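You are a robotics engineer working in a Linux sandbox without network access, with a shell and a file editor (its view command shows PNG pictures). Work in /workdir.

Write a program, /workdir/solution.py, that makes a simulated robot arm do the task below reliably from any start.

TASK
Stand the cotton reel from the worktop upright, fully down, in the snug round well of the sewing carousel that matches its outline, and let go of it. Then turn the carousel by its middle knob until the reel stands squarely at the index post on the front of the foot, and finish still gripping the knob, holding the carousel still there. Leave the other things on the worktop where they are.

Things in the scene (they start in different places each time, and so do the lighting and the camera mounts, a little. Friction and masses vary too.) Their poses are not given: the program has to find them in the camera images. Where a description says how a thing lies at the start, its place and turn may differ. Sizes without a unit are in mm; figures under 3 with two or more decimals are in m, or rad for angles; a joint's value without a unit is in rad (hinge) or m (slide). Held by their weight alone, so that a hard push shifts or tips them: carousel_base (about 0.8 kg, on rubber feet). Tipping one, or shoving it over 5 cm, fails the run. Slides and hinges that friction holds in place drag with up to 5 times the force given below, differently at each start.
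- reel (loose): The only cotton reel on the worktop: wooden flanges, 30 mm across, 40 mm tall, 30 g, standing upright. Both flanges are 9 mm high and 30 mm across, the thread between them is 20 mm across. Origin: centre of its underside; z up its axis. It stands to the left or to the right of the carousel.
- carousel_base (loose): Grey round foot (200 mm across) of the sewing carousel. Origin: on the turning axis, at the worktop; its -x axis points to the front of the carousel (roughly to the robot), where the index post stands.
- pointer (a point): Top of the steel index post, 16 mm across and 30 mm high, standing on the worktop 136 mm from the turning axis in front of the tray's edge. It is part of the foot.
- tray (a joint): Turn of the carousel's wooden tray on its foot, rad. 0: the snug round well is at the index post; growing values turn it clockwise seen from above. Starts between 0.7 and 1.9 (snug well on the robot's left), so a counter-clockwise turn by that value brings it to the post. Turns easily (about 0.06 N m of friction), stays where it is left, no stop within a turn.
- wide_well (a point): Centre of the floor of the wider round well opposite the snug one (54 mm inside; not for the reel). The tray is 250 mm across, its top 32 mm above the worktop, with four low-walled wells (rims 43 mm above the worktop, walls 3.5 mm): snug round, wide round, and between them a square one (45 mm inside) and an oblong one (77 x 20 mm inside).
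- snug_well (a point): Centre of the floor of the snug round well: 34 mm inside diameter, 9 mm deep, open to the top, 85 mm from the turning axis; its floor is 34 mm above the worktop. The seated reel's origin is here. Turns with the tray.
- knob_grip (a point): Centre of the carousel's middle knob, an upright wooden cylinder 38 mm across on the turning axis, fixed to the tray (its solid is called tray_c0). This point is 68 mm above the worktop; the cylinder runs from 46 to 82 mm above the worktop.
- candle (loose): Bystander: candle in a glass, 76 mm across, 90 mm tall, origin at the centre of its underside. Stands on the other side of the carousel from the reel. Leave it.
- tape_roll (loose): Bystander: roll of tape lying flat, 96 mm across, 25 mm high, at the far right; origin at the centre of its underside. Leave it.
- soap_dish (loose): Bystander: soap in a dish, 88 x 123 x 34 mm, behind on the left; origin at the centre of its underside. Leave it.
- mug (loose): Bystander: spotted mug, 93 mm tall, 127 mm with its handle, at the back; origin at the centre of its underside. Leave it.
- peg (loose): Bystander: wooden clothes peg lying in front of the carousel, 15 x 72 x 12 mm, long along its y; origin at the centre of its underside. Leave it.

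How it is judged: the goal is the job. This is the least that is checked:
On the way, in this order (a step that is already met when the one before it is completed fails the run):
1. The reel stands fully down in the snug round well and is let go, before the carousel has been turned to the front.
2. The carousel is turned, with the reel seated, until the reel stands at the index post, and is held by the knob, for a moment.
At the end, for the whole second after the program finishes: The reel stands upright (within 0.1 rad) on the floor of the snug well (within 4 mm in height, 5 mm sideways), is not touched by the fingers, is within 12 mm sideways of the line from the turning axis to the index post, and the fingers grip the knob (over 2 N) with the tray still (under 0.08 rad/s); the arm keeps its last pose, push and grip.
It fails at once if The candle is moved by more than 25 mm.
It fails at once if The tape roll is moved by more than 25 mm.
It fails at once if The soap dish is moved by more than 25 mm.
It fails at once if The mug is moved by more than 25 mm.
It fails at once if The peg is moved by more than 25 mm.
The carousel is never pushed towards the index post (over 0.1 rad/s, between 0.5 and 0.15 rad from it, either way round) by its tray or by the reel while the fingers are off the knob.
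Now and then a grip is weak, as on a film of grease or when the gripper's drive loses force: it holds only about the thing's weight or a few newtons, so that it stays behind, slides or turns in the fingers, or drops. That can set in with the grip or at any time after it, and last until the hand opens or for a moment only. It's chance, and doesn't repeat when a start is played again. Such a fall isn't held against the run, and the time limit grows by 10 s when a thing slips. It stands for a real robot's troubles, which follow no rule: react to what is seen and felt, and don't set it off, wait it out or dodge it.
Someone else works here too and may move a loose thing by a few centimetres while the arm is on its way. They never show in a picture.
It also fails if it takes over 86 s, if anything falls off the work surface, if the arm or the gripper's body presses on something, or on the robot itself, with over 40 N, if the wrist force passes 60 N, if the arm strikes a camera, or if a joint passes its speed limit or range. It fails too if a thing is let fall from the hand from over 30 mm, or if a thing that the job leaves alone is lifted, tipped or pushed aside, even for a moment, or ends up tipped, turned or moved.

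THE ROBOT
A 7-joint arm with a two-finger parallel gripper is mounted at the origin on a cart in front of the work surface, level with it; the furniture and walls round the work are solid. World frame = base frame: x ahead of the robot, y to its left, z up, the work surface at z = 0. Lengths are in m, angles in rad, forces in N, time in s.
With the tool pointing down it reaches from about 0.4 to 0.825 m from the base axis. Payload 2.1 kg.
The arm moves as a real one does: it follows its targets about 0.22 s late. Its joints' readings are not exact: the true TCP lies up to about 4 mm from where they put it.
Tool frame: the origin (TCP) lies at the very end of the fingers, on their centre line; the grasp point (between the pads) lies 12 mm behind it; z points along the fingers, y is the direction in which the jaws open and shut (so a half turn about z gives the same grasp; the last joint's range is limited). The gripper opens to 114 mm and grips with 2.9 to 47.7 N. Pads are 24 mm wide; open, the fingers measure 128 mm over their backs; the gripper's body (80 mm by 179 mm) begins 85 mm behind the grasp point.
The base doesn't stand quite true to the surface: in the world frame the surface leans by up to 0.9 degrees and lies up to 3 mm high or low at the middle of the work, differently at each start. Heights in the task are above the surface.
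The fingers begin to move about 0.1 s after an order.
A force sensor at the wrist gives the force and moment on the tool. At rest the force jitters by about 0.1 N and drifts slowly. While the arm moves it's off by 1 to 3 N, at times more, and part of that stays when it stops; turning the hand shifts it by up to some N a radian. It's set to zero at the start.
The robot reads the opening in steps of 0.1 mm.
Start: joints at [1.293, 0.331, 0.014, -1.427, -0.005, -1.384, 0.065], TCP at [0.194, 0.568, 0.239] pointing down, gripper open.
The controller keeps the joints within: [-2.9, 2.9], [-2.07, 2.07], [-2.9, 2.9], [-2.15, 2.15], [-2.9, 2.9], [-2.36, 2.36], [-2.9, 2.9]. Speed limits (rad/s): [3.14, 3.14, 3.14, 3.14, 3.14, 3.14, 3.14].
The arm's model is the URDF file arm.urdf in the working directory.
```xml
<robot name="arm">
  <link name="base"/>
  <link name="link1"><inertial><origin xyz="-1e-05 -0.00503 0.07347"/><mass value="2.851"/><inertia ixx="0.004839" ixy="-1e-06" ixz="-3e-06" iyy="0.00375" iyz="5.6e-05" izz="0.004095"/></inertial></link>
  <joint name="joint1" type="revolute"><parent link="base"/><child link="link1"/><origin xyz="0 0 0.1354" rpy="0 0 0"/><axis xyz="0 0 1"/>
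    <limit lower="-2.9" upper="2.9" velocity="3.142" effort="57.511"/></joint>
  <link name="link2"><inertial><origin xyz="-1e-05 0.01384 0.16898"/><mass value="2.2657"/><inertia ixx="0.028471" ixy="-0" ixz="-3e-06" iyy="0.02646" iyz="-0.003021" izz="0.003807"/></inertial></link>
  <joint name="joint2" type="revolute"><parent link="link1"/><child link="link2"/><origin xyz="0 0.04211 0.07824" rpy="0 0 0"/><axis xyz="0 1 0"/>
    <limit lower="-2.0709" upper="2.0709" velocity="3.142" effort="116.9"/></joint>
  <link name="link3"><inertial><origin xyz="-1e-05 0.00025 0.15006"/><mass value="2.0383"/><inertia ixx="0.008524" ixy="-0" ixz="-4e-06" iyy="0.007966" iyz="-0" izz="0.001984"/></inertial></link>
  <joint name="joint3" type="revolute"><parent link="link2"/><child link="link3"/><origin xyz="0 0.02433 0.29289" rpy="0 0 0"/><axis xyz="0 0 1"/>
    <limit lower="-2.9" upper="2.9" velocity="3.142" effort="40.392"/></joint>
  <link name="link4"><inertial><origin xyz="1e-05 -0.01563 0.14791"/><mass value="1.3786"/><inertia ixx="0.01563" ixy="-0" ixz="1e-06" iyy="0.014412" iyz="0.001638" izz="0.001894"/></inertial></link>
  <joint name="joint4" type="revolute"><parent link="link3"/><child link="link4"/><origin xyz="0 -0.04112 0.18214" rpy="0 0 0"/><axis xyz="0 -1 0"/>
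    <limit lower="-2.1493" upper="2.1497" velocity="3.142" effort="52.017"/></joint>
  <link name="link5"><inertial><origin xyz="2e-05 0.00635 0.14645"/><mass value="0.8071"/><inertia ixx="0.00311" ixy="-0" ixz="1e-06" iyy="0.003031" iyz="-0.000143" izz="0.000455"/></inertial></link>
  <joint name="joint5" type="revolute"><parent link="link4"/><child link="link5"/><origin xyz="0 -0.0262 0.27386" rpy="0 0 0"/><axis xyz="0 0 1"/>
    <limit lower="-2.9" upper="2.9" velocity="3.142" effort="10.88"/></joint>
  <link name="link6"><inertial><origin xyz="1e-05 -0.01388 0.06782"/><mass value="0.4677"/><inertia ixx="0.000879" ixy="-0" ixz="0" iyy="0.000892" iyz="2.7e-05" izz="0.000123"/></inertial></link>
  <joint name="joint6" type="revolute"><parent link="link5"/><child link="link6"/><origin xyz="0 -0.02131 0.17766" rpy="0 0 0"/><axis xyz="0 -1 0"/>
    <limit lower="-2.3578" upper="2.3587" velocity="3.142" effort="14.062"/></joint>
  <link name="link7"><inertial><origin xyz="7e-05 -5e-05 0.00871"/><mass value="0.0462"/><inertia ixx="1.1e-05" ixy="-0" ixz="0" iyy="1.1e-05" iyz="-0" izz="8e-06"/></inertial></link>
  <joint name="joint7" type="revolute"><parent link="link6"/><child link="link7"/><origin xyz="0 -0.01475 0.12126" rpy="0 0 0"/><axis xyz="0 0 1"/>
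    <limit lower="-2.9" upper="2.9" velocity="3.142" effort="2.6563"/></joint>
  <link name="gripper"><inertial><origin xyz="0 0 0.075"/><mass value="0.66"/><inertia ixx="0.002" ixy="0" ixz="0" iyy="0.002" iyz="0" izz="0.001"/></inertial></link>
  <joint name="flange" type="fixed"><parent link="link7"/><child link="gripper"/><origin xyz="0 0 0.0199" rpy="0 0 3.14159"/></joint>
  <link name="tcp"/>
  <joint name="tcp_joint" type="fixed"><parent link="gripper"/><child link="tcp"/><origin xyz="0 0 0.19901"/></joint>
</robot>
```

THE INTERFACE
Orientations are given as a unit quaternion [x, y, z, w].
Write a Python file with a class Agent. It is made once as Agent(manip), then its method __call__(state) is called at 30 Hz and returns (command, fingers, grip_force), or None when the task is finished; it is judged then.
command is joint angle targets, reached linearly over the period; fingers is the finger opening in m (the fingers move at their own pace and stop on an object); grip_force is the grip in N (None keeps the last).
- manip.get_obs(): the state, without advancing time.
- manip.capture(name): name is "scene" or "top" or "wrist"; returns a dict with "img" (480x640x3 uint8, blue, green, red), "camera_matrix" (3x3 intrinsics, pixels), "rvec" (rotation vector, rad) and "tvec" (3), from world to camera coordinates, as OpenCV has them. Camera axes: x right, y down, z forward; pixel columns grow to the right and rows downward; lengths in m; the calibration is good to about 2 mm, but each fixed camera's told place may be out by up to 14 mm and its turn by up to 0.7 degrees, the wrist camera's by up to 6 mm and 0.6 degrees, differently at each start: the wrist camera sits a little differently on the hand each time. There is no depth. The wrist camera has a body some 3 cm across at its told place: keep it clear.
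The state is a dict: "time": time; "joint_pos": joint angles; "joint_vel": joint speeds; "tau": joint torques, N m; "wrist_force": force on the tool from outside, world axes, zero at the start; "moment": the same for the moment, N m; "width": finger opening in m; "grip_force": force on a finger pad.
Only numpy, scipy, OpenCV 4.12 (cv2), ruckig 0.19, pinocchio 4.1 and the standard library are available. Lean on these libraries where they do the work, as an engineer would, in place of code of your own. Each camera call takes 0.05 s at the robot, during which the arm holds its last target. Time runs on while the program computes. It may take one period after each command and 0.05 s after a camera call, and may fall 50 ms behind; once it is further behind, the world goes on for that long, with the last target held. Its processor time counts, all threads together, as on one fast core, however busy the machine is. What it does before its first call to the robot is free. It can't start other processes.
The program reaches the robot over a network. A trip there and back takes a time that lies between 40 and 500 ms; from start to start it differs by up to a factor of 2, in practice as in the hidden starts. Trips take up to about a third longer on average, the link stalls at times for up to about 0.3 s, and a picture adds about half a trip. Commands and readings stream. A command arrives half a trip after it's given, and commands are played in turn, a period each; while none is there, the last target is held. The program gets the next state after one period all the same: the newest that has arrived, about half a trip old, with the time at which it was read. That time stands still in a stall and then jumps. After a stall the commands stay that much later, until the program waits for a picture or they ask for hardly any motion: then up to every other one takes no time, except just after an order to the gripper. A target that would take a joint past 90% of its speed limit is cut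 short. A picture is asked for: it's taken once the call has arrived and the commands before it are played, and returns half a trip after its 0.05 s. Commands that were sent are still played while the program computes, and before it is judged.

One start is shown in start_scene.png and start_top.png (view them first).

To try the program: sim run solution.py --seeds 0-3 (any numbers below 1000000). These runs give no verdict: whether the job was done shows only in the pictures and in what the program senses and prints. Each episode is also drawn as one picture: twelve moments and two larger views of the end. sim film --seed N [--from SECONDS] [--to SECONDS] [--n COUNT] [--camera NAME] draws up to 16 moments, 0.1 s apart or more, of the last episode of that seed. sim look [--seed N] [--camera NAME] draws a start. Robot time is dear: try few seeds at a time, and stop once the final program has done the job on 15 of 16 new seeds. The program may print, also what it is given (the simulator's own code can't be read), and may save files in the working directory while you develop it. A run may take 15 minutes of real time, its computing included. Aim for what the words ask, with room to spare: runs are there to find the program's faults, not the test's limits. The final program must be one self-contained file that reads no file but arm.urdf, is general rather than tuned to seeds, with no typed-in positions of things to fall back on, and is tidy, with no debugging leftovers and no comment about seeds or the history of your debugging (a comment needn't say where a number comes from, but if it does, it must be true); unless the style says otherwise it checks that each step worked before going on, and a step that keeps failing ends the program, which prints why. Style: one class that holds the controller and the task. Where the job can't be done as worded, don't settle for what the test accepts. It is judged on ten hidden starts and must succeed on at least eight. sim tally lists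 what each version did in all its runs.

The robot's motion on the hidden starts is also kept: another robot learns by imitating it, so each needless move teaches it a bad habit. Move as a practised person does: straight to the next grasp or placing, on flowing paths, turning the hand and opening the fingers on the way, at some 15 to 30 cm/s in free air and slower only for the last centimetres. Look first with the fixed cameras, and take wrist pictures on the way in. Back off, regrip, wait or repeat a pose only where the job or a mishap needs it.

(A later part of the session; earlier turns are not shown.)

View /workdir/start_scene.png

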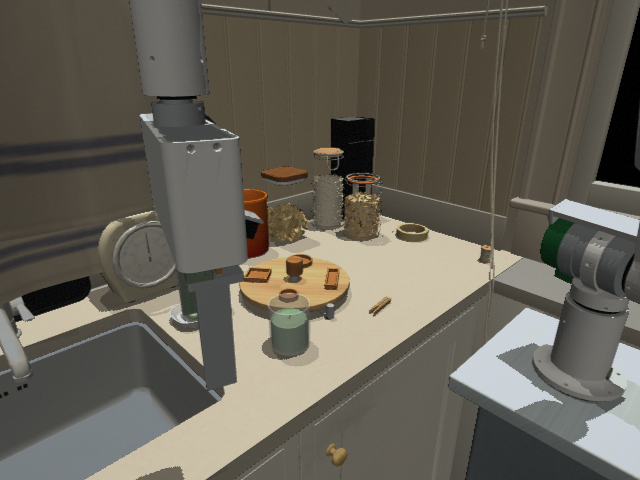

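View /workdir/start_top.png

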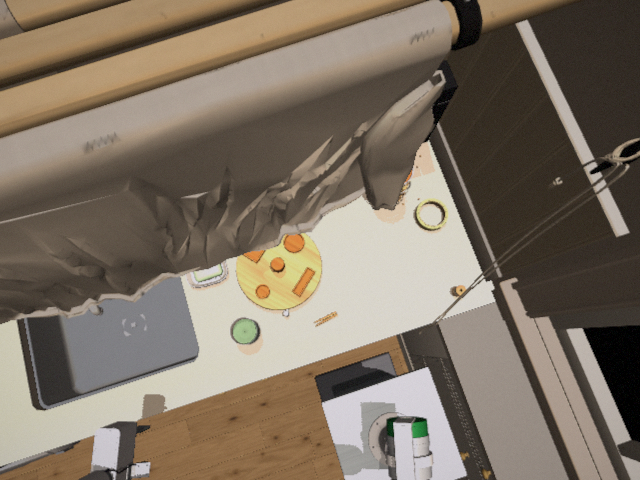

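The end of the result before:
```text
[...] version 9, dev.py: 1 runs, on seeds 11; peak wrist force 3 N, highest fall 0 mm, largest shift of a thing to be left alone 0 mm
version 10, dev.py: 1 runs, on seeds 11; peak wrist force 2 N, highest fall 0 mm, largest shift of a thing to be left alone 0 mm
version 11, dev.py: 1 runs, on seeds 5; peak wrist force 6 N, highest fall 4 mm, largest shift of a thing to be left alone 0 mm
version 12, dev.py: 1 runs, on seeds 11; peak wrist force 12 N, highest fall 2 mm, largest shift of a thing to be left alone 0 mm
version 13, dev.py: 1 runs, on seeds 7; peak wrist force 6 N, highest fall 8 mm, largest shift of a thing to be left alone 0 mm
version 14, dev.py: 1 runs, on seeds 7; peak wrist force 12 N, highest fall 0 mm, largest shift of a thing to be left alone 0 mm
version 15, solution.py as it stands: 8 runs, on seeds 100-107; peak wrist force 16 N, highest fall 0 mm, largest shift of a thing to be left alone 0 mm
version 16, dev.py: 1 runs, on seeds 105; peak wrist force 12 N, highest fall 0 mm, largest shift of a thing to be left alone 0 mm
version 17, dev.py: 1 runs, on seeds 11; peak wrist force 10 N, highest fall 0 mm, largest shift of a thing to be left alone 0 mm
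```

```bash
cd /workdir && sed -n 305,660p solution.py
```

```bash
cd /workdir && cat off.py wrap.py mishap.py ins.py tr.py; ls data
```

```text
        return np.linspace(self.well_bearing() - 1.9, last, 20)

    def on_knob(self, height, turn=0.0):
        return self.hand_at(self.tray.act(height * UP), self.pose[3] + turn, self.tray.rotation[:, 2])

    # ------------------------------------------------------------------ hand poses and clearance

    @staticmethod
    def frame(pose):
        down = pin.exp3(pose[3] * UP) @ np.diag([1.0, -1.0, -1.0])
        return pin.SE3(pin.exp3(np.r_[pose[4:], 0]) @ down, np.array(pose[:3]))

    @staticmethod
    def hand_at(position, yaw, up=UP):
        lean = pin.log3(pin.Quaternion.FromTwoVectors(UP, up).matrix())
        return np.r_[position, yaw, lean[:2]]

    def hand_for(self, held, yaw):
        """Hand pose that stands the held reel on the floor of the snug well."""
        seat, hand = self.tray * SEAT, self.frame(self.hand_at(np.zeros(3), yaw)).rotation
        right = pin.Quaternion.FromTwoVectors(hand @ held.rotation[:, 2], seat.rotation[:, 2]).matrix()
        goal = self.hand_at(np.zeros(3), yaw, -(right @ hand)[:, 2])
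        goal[:3] = seat.translation - self.frame(goal).act(held.translation)
        return goal

    def raised(self, height):
        return self.pose + np.r_[height * UP, 0, 0, 0]

    def bulk(self, pose):
        """Points over the gripper's body, the camera and the wrist."""
        body = [(x, y, z) for x in (-0.04, 0, 0.04) for y in np.linspace(-0.09, 0.09, 9) for z in (-0.093, -0.14)]
        camera = [(x, y, -0.16) for x in (0.06, 0.09) for y in (-0.012, 0.026)]
        wrist = [(x, y, z) for x in (-0.04, 0.04) for y in (-0.04, 0.04) for z in (-0.2, -0.28, -0.38)]
        return self.apply(self.frame(pose), np.array(body + camera + wrist))

    def wall_gap(self, pose):
        x, y, _ = self.bulk(pose).T
        return (y - np.where(x < SILL_X, SILL_Y, WALL_Y)).min()

    def off_wall(self, pose):
        return pose + max(0.0, 0.02 - self.wall_gap(pose)) * np.eye(6)[1]

    def body_gap(self, pose):
        points = self.bulk(pose)[:, None]
        beside = np.linalg.norm(points[..., :2] - self.obstacles[:, :2], axis=2) - self.obstacles[:, 2]
        above = points[..., 2] - self.obstacles[:, 3]
        return min(np.maximum(beside, 2 * above).min(), self.wall_gap(pose))

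    def spare_span(self, pose):
        return np.linalg.norm(self.frame(pose).act(-WRIST_BACK * UP) - SHOULDER) - MIN_SPAN

    def finger_gap(self, pose, clutter):
        """Room between the open fingers' tips and the nearest of the points `clutter`."""
        if clutter is None or not len(clutter):
            return np.inf
        local = np.abs((clutter - pose[:2]) @ pin.exp3(pose[3] * UP)[:2, :2])
        return np.linalg.norm(np.maximum(local - [0.012, OPEN_REEL / 2 + 0.007], 0), axis=1).min()

    def yaws_at(self, position):
        """The present yaw, if the last joint allows it at `position`, and a spread of others."""
        yaws = np.arctan2(position[1], position[0]) + np.linspace(-MAX_TWIST, MAX_TWIST, 55)
        return np.r_[np.clip(self.pose[3], yaws[0], yaws[-1]), yaws]

    def grasp_pose(self, spot, clutter=None):
        """Pads on the top flange of a reel at `spot`, the hand turned or leant only as far as room demands."""
        poses = []
        for lean in (0.0, 0.17, 0.33, 0.5):
            ups = [(yaw, pin.exp3(yaw * UP) @ [np.sin(lean), 0, np.cos(lean)]) for yaw in self.yaws_at(spot)]
            poses += [self.hand_at(spot + 0.035 * UP - 0.014 * up, yaw, up) for yaw, up in ups]
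            poses = [max(poses, key=lambda pose: self.merit(pose, clutter))]
            if self.merit(poses[0], clutter) > 0.009:
                break
        return poses[0]

    def merit(self, pose, clutter=None):
        """Room for the hand and the elbow, up to what is plenty, less a little for turning and leaning."""
        room = min(self.body_gap(pose), 2.5 * self.finger_gap(pose, clutter), 0.015 + 5 * self.spare_span(pose), 0.025)
        return room - 0.007 * abs(pose[3] - self.pose[3]) - 0.01 * np.linalg.norm(pose[4:])

    def roomiest(self, choices, clutter=None):
        """Of (pose, anything) pairs, the best whose pose is clear and can be reached from above."""
        for choice in sorted(choices, key=lambda c: -self.merit(c[0], clutter)):
            goal, q = choice[0], self.q
            over = np.r_[goal[:2], Z_CARRY, goal[3:]]
            if min(self.body_gap(goal), self.finger_gap(goal, clutter)) < 0.002:
                continue
            for pose in np.vstack([np.linspace(self.pose, over, 60), np.linspace(over, goal, 15)]):
                q = self.solve(pose, q, 0.15)
                if q is None:
                    break
            else:
                return choice
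        raise RuntimeError("there is no room to stand the fallen reel up")

    # ------------------------------------------------------------------ motion

    def measured_pose(self):
        pin.framesForwardKinematics(self.model, self.data, np.array(self.state["joint_pos"]))
        tool = self.data.oMf[self.tcp]
        pose = self.hand_at(tool.translation, 0.0, -tool.rotation[:, 2])
        ahead = pin.exp3(-np.r_[pose[4:], 0]) @ tool.rotation[:, 0]
        near = 0.0 if self.pose is None else self.pose[3]
        pose[3] = near + (np.arctan2(ahead[1], ahead[0]) - near + np.pi) % (2 * np.pi) - np.pi
        return pose

    def solve(self, pose, start, max_step):
        """Joint angles for `pose` near `start`, keeping the elbow up; None if there are none."""
        goal, q = self.frame(pose), start
        for _ in range(3):
            jacobian = pin.computeFrameJacobian(self.model, self.data, q, self.tcp, pin.LOCAL_WORLD_ALIGNED)
            tool = pin.updateFramePlacement(self.model, self.data, self.tcp)
            error = np.r_[goal.translation - tool.translation, pin.log3(goal.rotation @ tool.rotation.T)]
            posture = -0.01 * q[2] * np.eye(7)[2]
            q = q + posture + np.linalg.lstsq(jacobian, error - jacobian @ posture, rcond=None)[0]
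            q = np.clip(q, self.model.lowerPositionLimit + 0.02, self.model.upperPositionLimit - 0.02)
        return q if np.linalg.norm(error) < 0.005 and np.abs(q - start).max() < max_step else None

    def command(self, pose):
        q = self.solve(pose, self.q, 2.7 * PERIOD)
        if q is None:
            raise RuntimeError("the hand's path leaves the arm's reach")
        self.q, self.pose = q, pose

    def route(self, goal, height=0.0, bend=0.05):
        """Corners of a path to `goal`: up first if the hand is low, round the base, no lower than `height`."""
        corners, start, end = [], self.pose, np.r_[goal[:2], max(goal[2], height), goal[3:]]
        if start[2] < end[2] - 0.01:
            start = self.raised(end[2] - start[2])
            corners.append((start, bend))
        spare = [self.spare_span(pose) for pose in np.linspace(start, end, 15)]
        short = min(0.03, spare[0], spare[-1]) - min(spare)
        if short > 0.005:
            corner = (start + end) / 2
            corner[:2] *= 1 + 2.8 * short / np.linalg.norm(corner[:2])
            corners.append((corner, 0.4 * np.linalg.norm((end - start)[:2])))
        if height > goal[2]:
            corners.append((end, bend))
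        return corners + [goal]

    def move(self, corners, speed, slow=None, stop=None):
        """Follow a path with rounded corners: [(pose, bend), ..., goal]; False if `stop` ends it.

        `slow` is (length, speed) of the last stretch.
        """
        scale = np.r_[1, 1, 1, [METRES_PER_RAD] * 3]
        points, goal = [self.pose], corners[-1]
        t = np.linspace(0, 1, 41)[:, None]
        for (corner, bend), after in zip(corners[:-1], [c[0] for c in corners[1:-1]] + [goal]):
            ends = [corner + (p - corner) * min(0.9, bend / max(np.linalg.norm((p - corner) * scale), 1e-9))
                    for p in (points[-1], after)]
            points.extend((1 - t) ** 2 * ends[0] + 2 * t * (1 - t) * corner + t ** 2 * ends[1])
        points = np.array(points + [goal])
        along = np.r_[0, np.cumsum(np.linalg.norm(np.diff(points, axis=0) * scale, axis=1))]
        stretches = [(along[-1], speed, 0.0)]
        if slow:
            stretches = [(along[-1], slow[1], 0.0)]
            if along[-1] > slow[0] + 0.01:
                stretches.insert(0, (along[-1] - slow[0], speed, slow[1]))

        timer, now, step = ruckig.Ruckig(1, PERIOD), ruckig.InputParameter(1), ruckig.OutputParameter(1)
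        now.max_acceleration, now.max_jerk = [0.7], [5.0]
        for end, top_speed, end_speed in stretches:
            now.target_position, now.max_velocity, now.target_velocity = [end], [top_speed], [end_speed]
            result = ruckig.Result.Working
            while result == ruckig.Result.Working:
                if stop and stop():
                    now.control_interface, now.target_velocity = ruckig.ControlInterface.Velocity, [0.0]
                result = timer.update(now, step)
                step.pass_to_input(now)
                self.command(np.array([np.interp(step.new_position[0], along, p) for p in points.T]))
                yield
            if now.control_interface == ruckig.ControlInterface.Velocity:
                return False
        return True

    def lower(self, goal, height, speed, stop=None):
        """Line up `height` over `goal`, then come straight down; False if something is met."""
        corner = goal + np.r_[height * UP, 0, 0, 0]
        sideways = np.linalg.norm((goal - self.pose)[:2])
        bend = min(0.02, height / 4 if speed == SLOW or sideways > 0.03 else height / 2)
        at_rest = self.state["wrist_force"][2]
        for _ in self.move([(corner, bend), goal], NEAR, (min(0.03, height - bend), speed), stop):
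            yield
            if self.state["wrist_force"][2] - at_rest > (4.0 if speed == SLOW else 6.0):
                self.command(np.r_[self.pose[:2], min(self.measured_pose()[2], self.pose[2] + 0.01), self.pose[3:]])
                return False
        return True

    def wait(self, done, limit):
        for _ in range(round(limit / PERIOD)):
            if done():
                return True
            yield
        return False

    def settle(self):
        """Wait for the lagging arm to come up to its target."""
        yield from self.wait(lambda: (np.abs(self.measured_pose() - self.pose) < [0.002] * 3 + [0.03] * 3).all(), 1.0)

    def close(self, size, grip):
        """Shut the fingers on something `size` across, afresh if they bear weakly; True if they hold it."""
        def firm():
            return self.state["grip_force"] > 0.6 * grip and self.state["width"] < size + 0.003

        for _ in range(TRIES):
            self.opening, self.grip = 0.0, grip
            yield from self.wait(lambda: self.state["width"] < size + 0.002, 2.0)
            yield from self.wait(lambda: firm() or self.state["width"] < size - 0.005, 0.5)
            if abs(self.state["width"] - size) > 0.005:
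                return False
            if firm():
                return True
            yield from self.release(size + 0.02)
        return False

    def release(self, opening):
        free = min(self.state["width"] + 0.004, opening - 0.002)
        self.opening = opening
        if not (yield from self.wait(lambda: self.state["width"] > free, 2.5)):
            raise RuntimeError("the fingers do not open")

    # ------------------------------------------------------------------ pictures

    @staticmethod
    def apply(frame, points):
        return points @ frame.rotation.T + frame.translation

    def project(self, view, points):
        rays = self.apply(view.camera.inverse(), points) @ view.matrix.T
        return rays[..., :2] / rays[..., 2:]

    @staticmethod
    def sample(image, pixels, outside=0.0):
        return map_coordinates(image, [pixels[..., 1], pixels[..., 0]], order=1, cval=outside)

    def look(self, name):
        """Take a picture. `wood` is log(red / blue); `free` marks what the hand does not hide."""
        shot = self.manip.capture(name)
        self.state = self.manip.get_obs()
        logs = cv2.log(shot["img"].astype(np.float32) + 2)
        told = pin.SE3(cv2.Rodrigues(np.array(shot["rvec"]))[0], np.ravel(shot["tvec"])).inverse()
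        view = SimpleNamespace(wood=cv2.GaussianBlur(logs[..., 2] - logs[..., 0], (0, 0), 0.7),
                               light=logs[..., 2], green=logs[..., 1] - np.maximum(logs[..., 0], logs[..., 2]),
                               matrix=np.array(shot["camera_matrix"]), camera=told, tool=None,
                               free=np.ones(logs.shape[:2], np.float32))
        if name == "wrist":
            view.tool = told * MOUNT.inverse()
            self.correct_mount(view)
            view.camera = view.tool * self.mount
            self.mask_hand(view)
        return view

    def correct_mount(self, view):
        """Fit the dark fingers' outline, and with it the camera's place on the hand."""
        contrast = view.wood + 0.25 * cv2.GaussianBlur(view.light, (0, 0), 0.7)
        own = SimpleNamespace(wood=contrast, matrix=view.matrix, free=view.free, camera=pin.SE3.Identity())
        half = self.state["width"] / 2
        edges = [((0.012, 0.0069, -0.005), (0.012, 0.0105, -0.088), 24),
                 ((0.012, 0.004, 0), (0.012, 0.0055, 0), 3),
                 ((0.012, 0.014, -0.0931), (0.012, 0.030, -0.0931), 10),
                 ((-0.010, -0.0001, -0.003), (0.010, -0.0001, -0.003), 8)]
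        points, tangents = [], []
        for side in (-1, 1):
            for *ends, count in edges:
                a, b = (np.array(ends) + [0, half, 0]) * [1, side, 1]
                points.append(np.linspace(a, b, count))
                tangents.append(np.tile(side * (b - a), (count, 1)))
        to_camera = MOUNT.inverse()
        outline = self.apply(to_camera, np.vstack(points)), np.vstack(tangents) @ MOUNT.rotation
        reaches = (24, 16, 8, 4, 2) if self.mount is MOUNT else (3, 2)
        fit = self.align(own, lambda eye: outline, self.mount.inverse() * MOUNT, self.mount_info, reaches, 0.08)
        if fit.support > 0.5:
            self.mount, self.mount_info = MOUNT * fit.pose.inverse(), fit.info

    def mask_hand(self, view):
        half = self.state["width"] / 2
        for side in (-1, 1):
            finger = [(x, side * (half + y), z) for x in (-0.013, 0.013)
                      for y, z in ((-0.001, 0.001), (0.008, 0.001), (-0.001, -0.093), (0.012, -0.093))]
            slider = [(x, side * (half + y), -0.093) for x in (-0.02, 0.013) for y in (0, 0.06)]
            self.mask(view, self.apply(view.tool, np.array(finger)))
            self.mask(view, self.apply(view.tool, np.array(slider)))
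        body = [(x, y, -0.093) for x in (-0.02, 0.009) for y in (-0.1, 0.1)]
        self.mask(view, self.apply(view.tool, np.array(body)))

    def mask(self, view, points):
        cv2.fillConvexPoly(view.free, cv2.convexHull(self.project(view, points).round().astype(np.int32)), 0)

    def align(self, view, outline, pose, info, reaches, contrast=0.15):
        """Fit a rigid outline to the picture's edges, searching ever fewer pixels to either side.

        `outline(eye)` gives points and tangents in the thing's frame, with the more wooden side
        on the tangent's left. `info` is the inverse covariance of the guess `pose`.
        """
        change, window = np.zeros(6), np.arange(-4, 5)
        for reach in reaches:
            now = pose * pin.exp6(change)
            points, tangents = outline(now.actInv(view.camera.translation))
            pixels = self.project(view, self.apply(now, points))
            ahead = self.project(view, self.apply(now, points + 1e-4 * tangents)) - pixels
            normals = ahead[:, ::-1] * [1, -1] / np.linalg.norm(ahead, axis=1, keepdims=True)
            offsets = np.arange(-reach - 2, reach + 2.1, 0.25)
            profile = self.sample(view.wood, pixels[:, None] + offsets[:, None] * normals[:, None], np.nan)
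            rise = np.nan_to_num(profile[:, 8:] - profile[:, :-8])
            best = rise[:, 4:-4].argmax(axis=1)[:, None] + 4 + window
            peak = np.maximum(np.take_along_axis(rise, best, 1), 1e-6)
            miss = (peak ** 2 * offsets[4:-4][best]).sum(1) / (peak ** 2).sum(1)
            seen = self.sample(view.free, pixels) * self.sample(view.free, pixels + miss[:, None] * normals) > 0.9
            found = seen & (peak[:, 4] > contrast)
            slopes = np.column_stack([
                ((self.project(view, self.apply(pose * pin.exp6(change + d), points)) - pixels) * normals).sum(1)
                for d in 1e-5 * np.eye(6)]) / 1e-5
            noise, step = max(reach / 4, 0.5), np.zeros(6)
            for _ in range(6):
                weight = found / (noise ** 2 + (miss - slopes @ step) ** 2)
                total = info + slopes.T @ (weight[:, None] * slopes)
                step = np.linalg.solve(total, slopes.T @ (weight * miss) - info @ change)
            change = change + step
        good = found & (np.abs(miss - slopes @ step) < 1.0)
        return SimpleNamespace(pose=pose * pin.exp6(change), info=total, good=good, seen=seen,
                               support=good.sum() / max(seen.sum(), len(seen) / 3))

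    @staticmethod
    def doubt(*sigmas):
        return np.diag(1 / np.array(sigmas) ** 2)

    def floor_plan(self, view, height, centre=(0.53, 0.02), half=(0.25, 0.46), cell=0.002):
        """The picture resampled on a level grid, with wood measured against the bare worktop."""
        axes = [c + cell * np.arange(-round(h / cell), round(h / cell) + 1) for c, h in zip(centre, half)]
        points = np.stack(np.meshgrid(*axes, [height], indexing="ij"), axis=-1)[:, :, 0]
        pixels = self.project(view, points).astype(np.float32)
        wood, free = (cv2.remap(image, pixels, None, cv2.INTER_LINEAR) for image in (view.wood, view.free))
        plain = view.wood[::4, ::4]
        plain = plain[(view.free[::4, ::4] > 0) & (plain < 0.38)]
        return SimpleNamespace(points=points, cell=cell, free=free, wood=(wood - np.median(plain)) * free)

    @staticmethod
    def ring(plan, inner, outer):
        """Kernel that averages over a ring."""
        axis = plan.cell * np.arange(-np.ceil(outer / plan.cell), np.ceil(outer / plan.cell) + 1)
        radius = np.hypot(*np.meshgrid(axis, axis))
        kernel = ((radius >= inner) & (radius <= outer)).astype(np.float32)
        return kernel / kernel.sum()

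    @staticmethod
    def average(image, kernel):
        return cv2.filter2D(image, -1, kernel, borderType=cv2.BORDER_CONSTANT)

    @staticmethod
    def blobs(plan, mask):
        """Centre and size of each patch of `mask`."""
        _, _, boxes, centres = cv2.connectedComponentsWithStats(mask.astype(np.uint8))
        return [(plan.points[0, 0, :2] + plan.cell * centre[::-1], plan.cell * box[2:4])
                for box, centre in zip(boxes[1:], centres[1:])]

    # ------------------------------------------------------------------ the carousel
```

```text
from u import *
import solution as S,time
from types import SimpleNamespace as NS
def agent():
    m=NS();a=S.Agent(m)
    def look(name,c,st):
        m.capture=lambda n:c;m.get_obs=lambda:st;return a.look(name)
    return a,look
ps=lambda T:None if T is None else ((T.translation*1000).round(1).tolist(),np.degrees(pin.rpy.matrixToRpy(T.rotation)).round(1).tolist())

import pickle as _p, time as _t, zlib as _z
_A=Agent
class Agent(_A):
    def __init__(s,m):
        s._log=[];s._pics=[];s._ev=[];cap=m.capture
        def capture(n):
            c=cap(n);s._pics.append((n,c,m.get_obs(),s.pose));s._t0=_t.process_time();return c
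        super().__init__(SimpleNamespace(capture=capture,get_obs=m.get_obs))
    def __call__(s,st):
        n=len(s._pics)
        try: r=super().__call__(st)
        except Exception:
            import traceback;print(traceback.format_exc());r=None
        if len(s._pics)>n: print(f'  t={st["time"]:.2f} cpu {(_t.process_time()-s._t0)*1000:.0f}ms')
        s._log.append((st,s.q,s.pose,s.opening))
        if r is None:
            k=_z.crc32(s._pics[0][1]['img'].tobytes())%100000;print('log',k,'end',st['time'],'grip',round(st['grip_force'],1),'F',st['wrist_force'].round(1))
            _p.dump((s._log,s._pics),open(f'data/run_{k}.pkl','wb'))
        return r
def _tr(name,fmt):
    f=getattr(_A,name)
    def g(s,*a,**k):
        r=f(s,*a,**k);print('   ',name,None if r is None else fmt(s,r));return r
    setattr(Agent,name,g)
_ps=lambda s,T:((T.translation*1000).round(1).tolist(),np.degrees(pin.rpy.matrixToRpy(T.rotation)).round(1).tolist()) if isinstance(T,pin.SE3) else T
for _n in('find_tray','find_reel','find_held_reel'):_tr(_n,_ps)
_tr('find_post',lambda s,r:round(np.degrees(r),1));_tr('grasp_pose',lambda s,r:(np.degrees(r[3:]).round().tolist(),round(s.body_gap(r)*1000)));_tr('reel_seated',lambda s,r:r)
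_tr('find_standing_reel',_ps) if 0 else None
_al=_A.align
def _align(s,view,outline,*a,**k):
    r=_al(s,view,outline,*a,**k);s._fits=getattr(s,'_fits',[])+[f'{r.good.sum()}/{r.seen.sum()}'];return r
Agent.align=_align
_call=Agent.__call__
def _c2(s,st):
    r=_call(s,st)
    if getattr(s,'_fits',None): print('    fits',' '.join(s._fits[:12]));s._fits=[]
    return r
Agent.__call__=_c2

_place=_A.place
def _mishap(s,held):
    if getattr(s,'_did',0): return (yield from _place(s,held))
    s._did=1;mode=MODE
    if mode=='behind':
        s.opening=.034;yield from s.wait(lambda:False,.4);g=_place(s,held);n=0
        for _ in g:
            n+=1
            if n==13:s.opening=0.
            yield
        return False
    p=s.pose.copy()
    if "tray" in mode:
        yield from s.move(s.route(np.r_[s.tray.translation[:2]+[-.03,.06],Z_CARRY,p[3:]]),FAST);s.update_carousel(s.look("wrist"))
        t=s.tray.act(np.array([.062,.052,.034+.021]));p=np.r_[t,p[3:]];yield from s.move(s.route(p,Z_CARRY),FAST)
    if 'lie' in mode:
        up=pin.exp3(p[3]*UP)@[np.sin(.85),0,np.cos(.85)];p=s.hand_at(p[:3]+[0,0,.012],p[3],up);yield from s.move([(s.raised(.03),.01),p],NEAR)
    yield from s.settle();yield from s.release(.056);yield from s.move([s.raised(.08)],NEAR);yield from s.move([np.r_[s.pose[:4],0,0]],NEAR)
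    return False
Agent.place=_mishap
from u import *
import sys
for k in sys.argv[1:]:
    log,P=pickle.load(open(f'data/run_{k}.pkl','rb'))
    for i in range(1,len(log)):
      if log[i][3]==.06 and log[i-1][3]==0 and log[i][0]['width']<.033:
        g=log[i][2];seg=log[i-70:i+12];X=np.array([fk(s[0]['joint_pos'])[:3,3] for s in seg]);F=np.array([s[0]['wrist_force'] for s in seg])
        j=np.argmax(X[:,2]<g[2]+.009);print(k,'lateral at rim',((X[j]-g[:3])*1000).round(1),'max after',(np.linalg.norm(X[j:,:2]-g[:2],axis=1).max()*1000).round(1),'dF max',np.abs(F[j:]-F[j-8:j].mean(0)).max(0).round(1),'end',((X[-1]-g[:3])*1000).round(1))
from u import *
import sys
log,P=pickle.load(open(f'data/run_{sys.argv[1]}.pkl','rb'))
for st,q,p,o in log[::int(sys.argv[4])]:
    if float(sys.argv[2])<=st['time']<=float(sys.argv[3]):
        T=fk(st['joint_pos']);print(f"{st['time']:.2f}",(p[:3]*1000).round(1),round(np.degrees(p[3]),1),(T[:3,3]*1000).round(1),round(np.degrees(np.arctan2(T[1,0],T[0,0])),1),st['wrist_force'].round(1),st['moment'][2].round(2),o,round(st['width']*1000,1),round(st['grip_force'],1))
he.npy
run_10916.pkl
run_1737.pkl
run_19219.pkl
run_26956.pkl
run_28771.pkl
run_30517.pkl
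run_31067.pkl
run_42181.pkl
run_48547.pkl
run_52989.pkl
run_53626.pkl
run_56.pkl
run_60545.pkl
run_78821.pkl
run_80465.pkl
run_85389.pkl
s0.pkl
s1.pkl
s10.pkl
s11.pkl
s2.pkl
s3.pkl
s4.pkl
s5.pkl
s6.pkl
s7.pkl
s8.pkl
s9.pkl
survey.pkl
```

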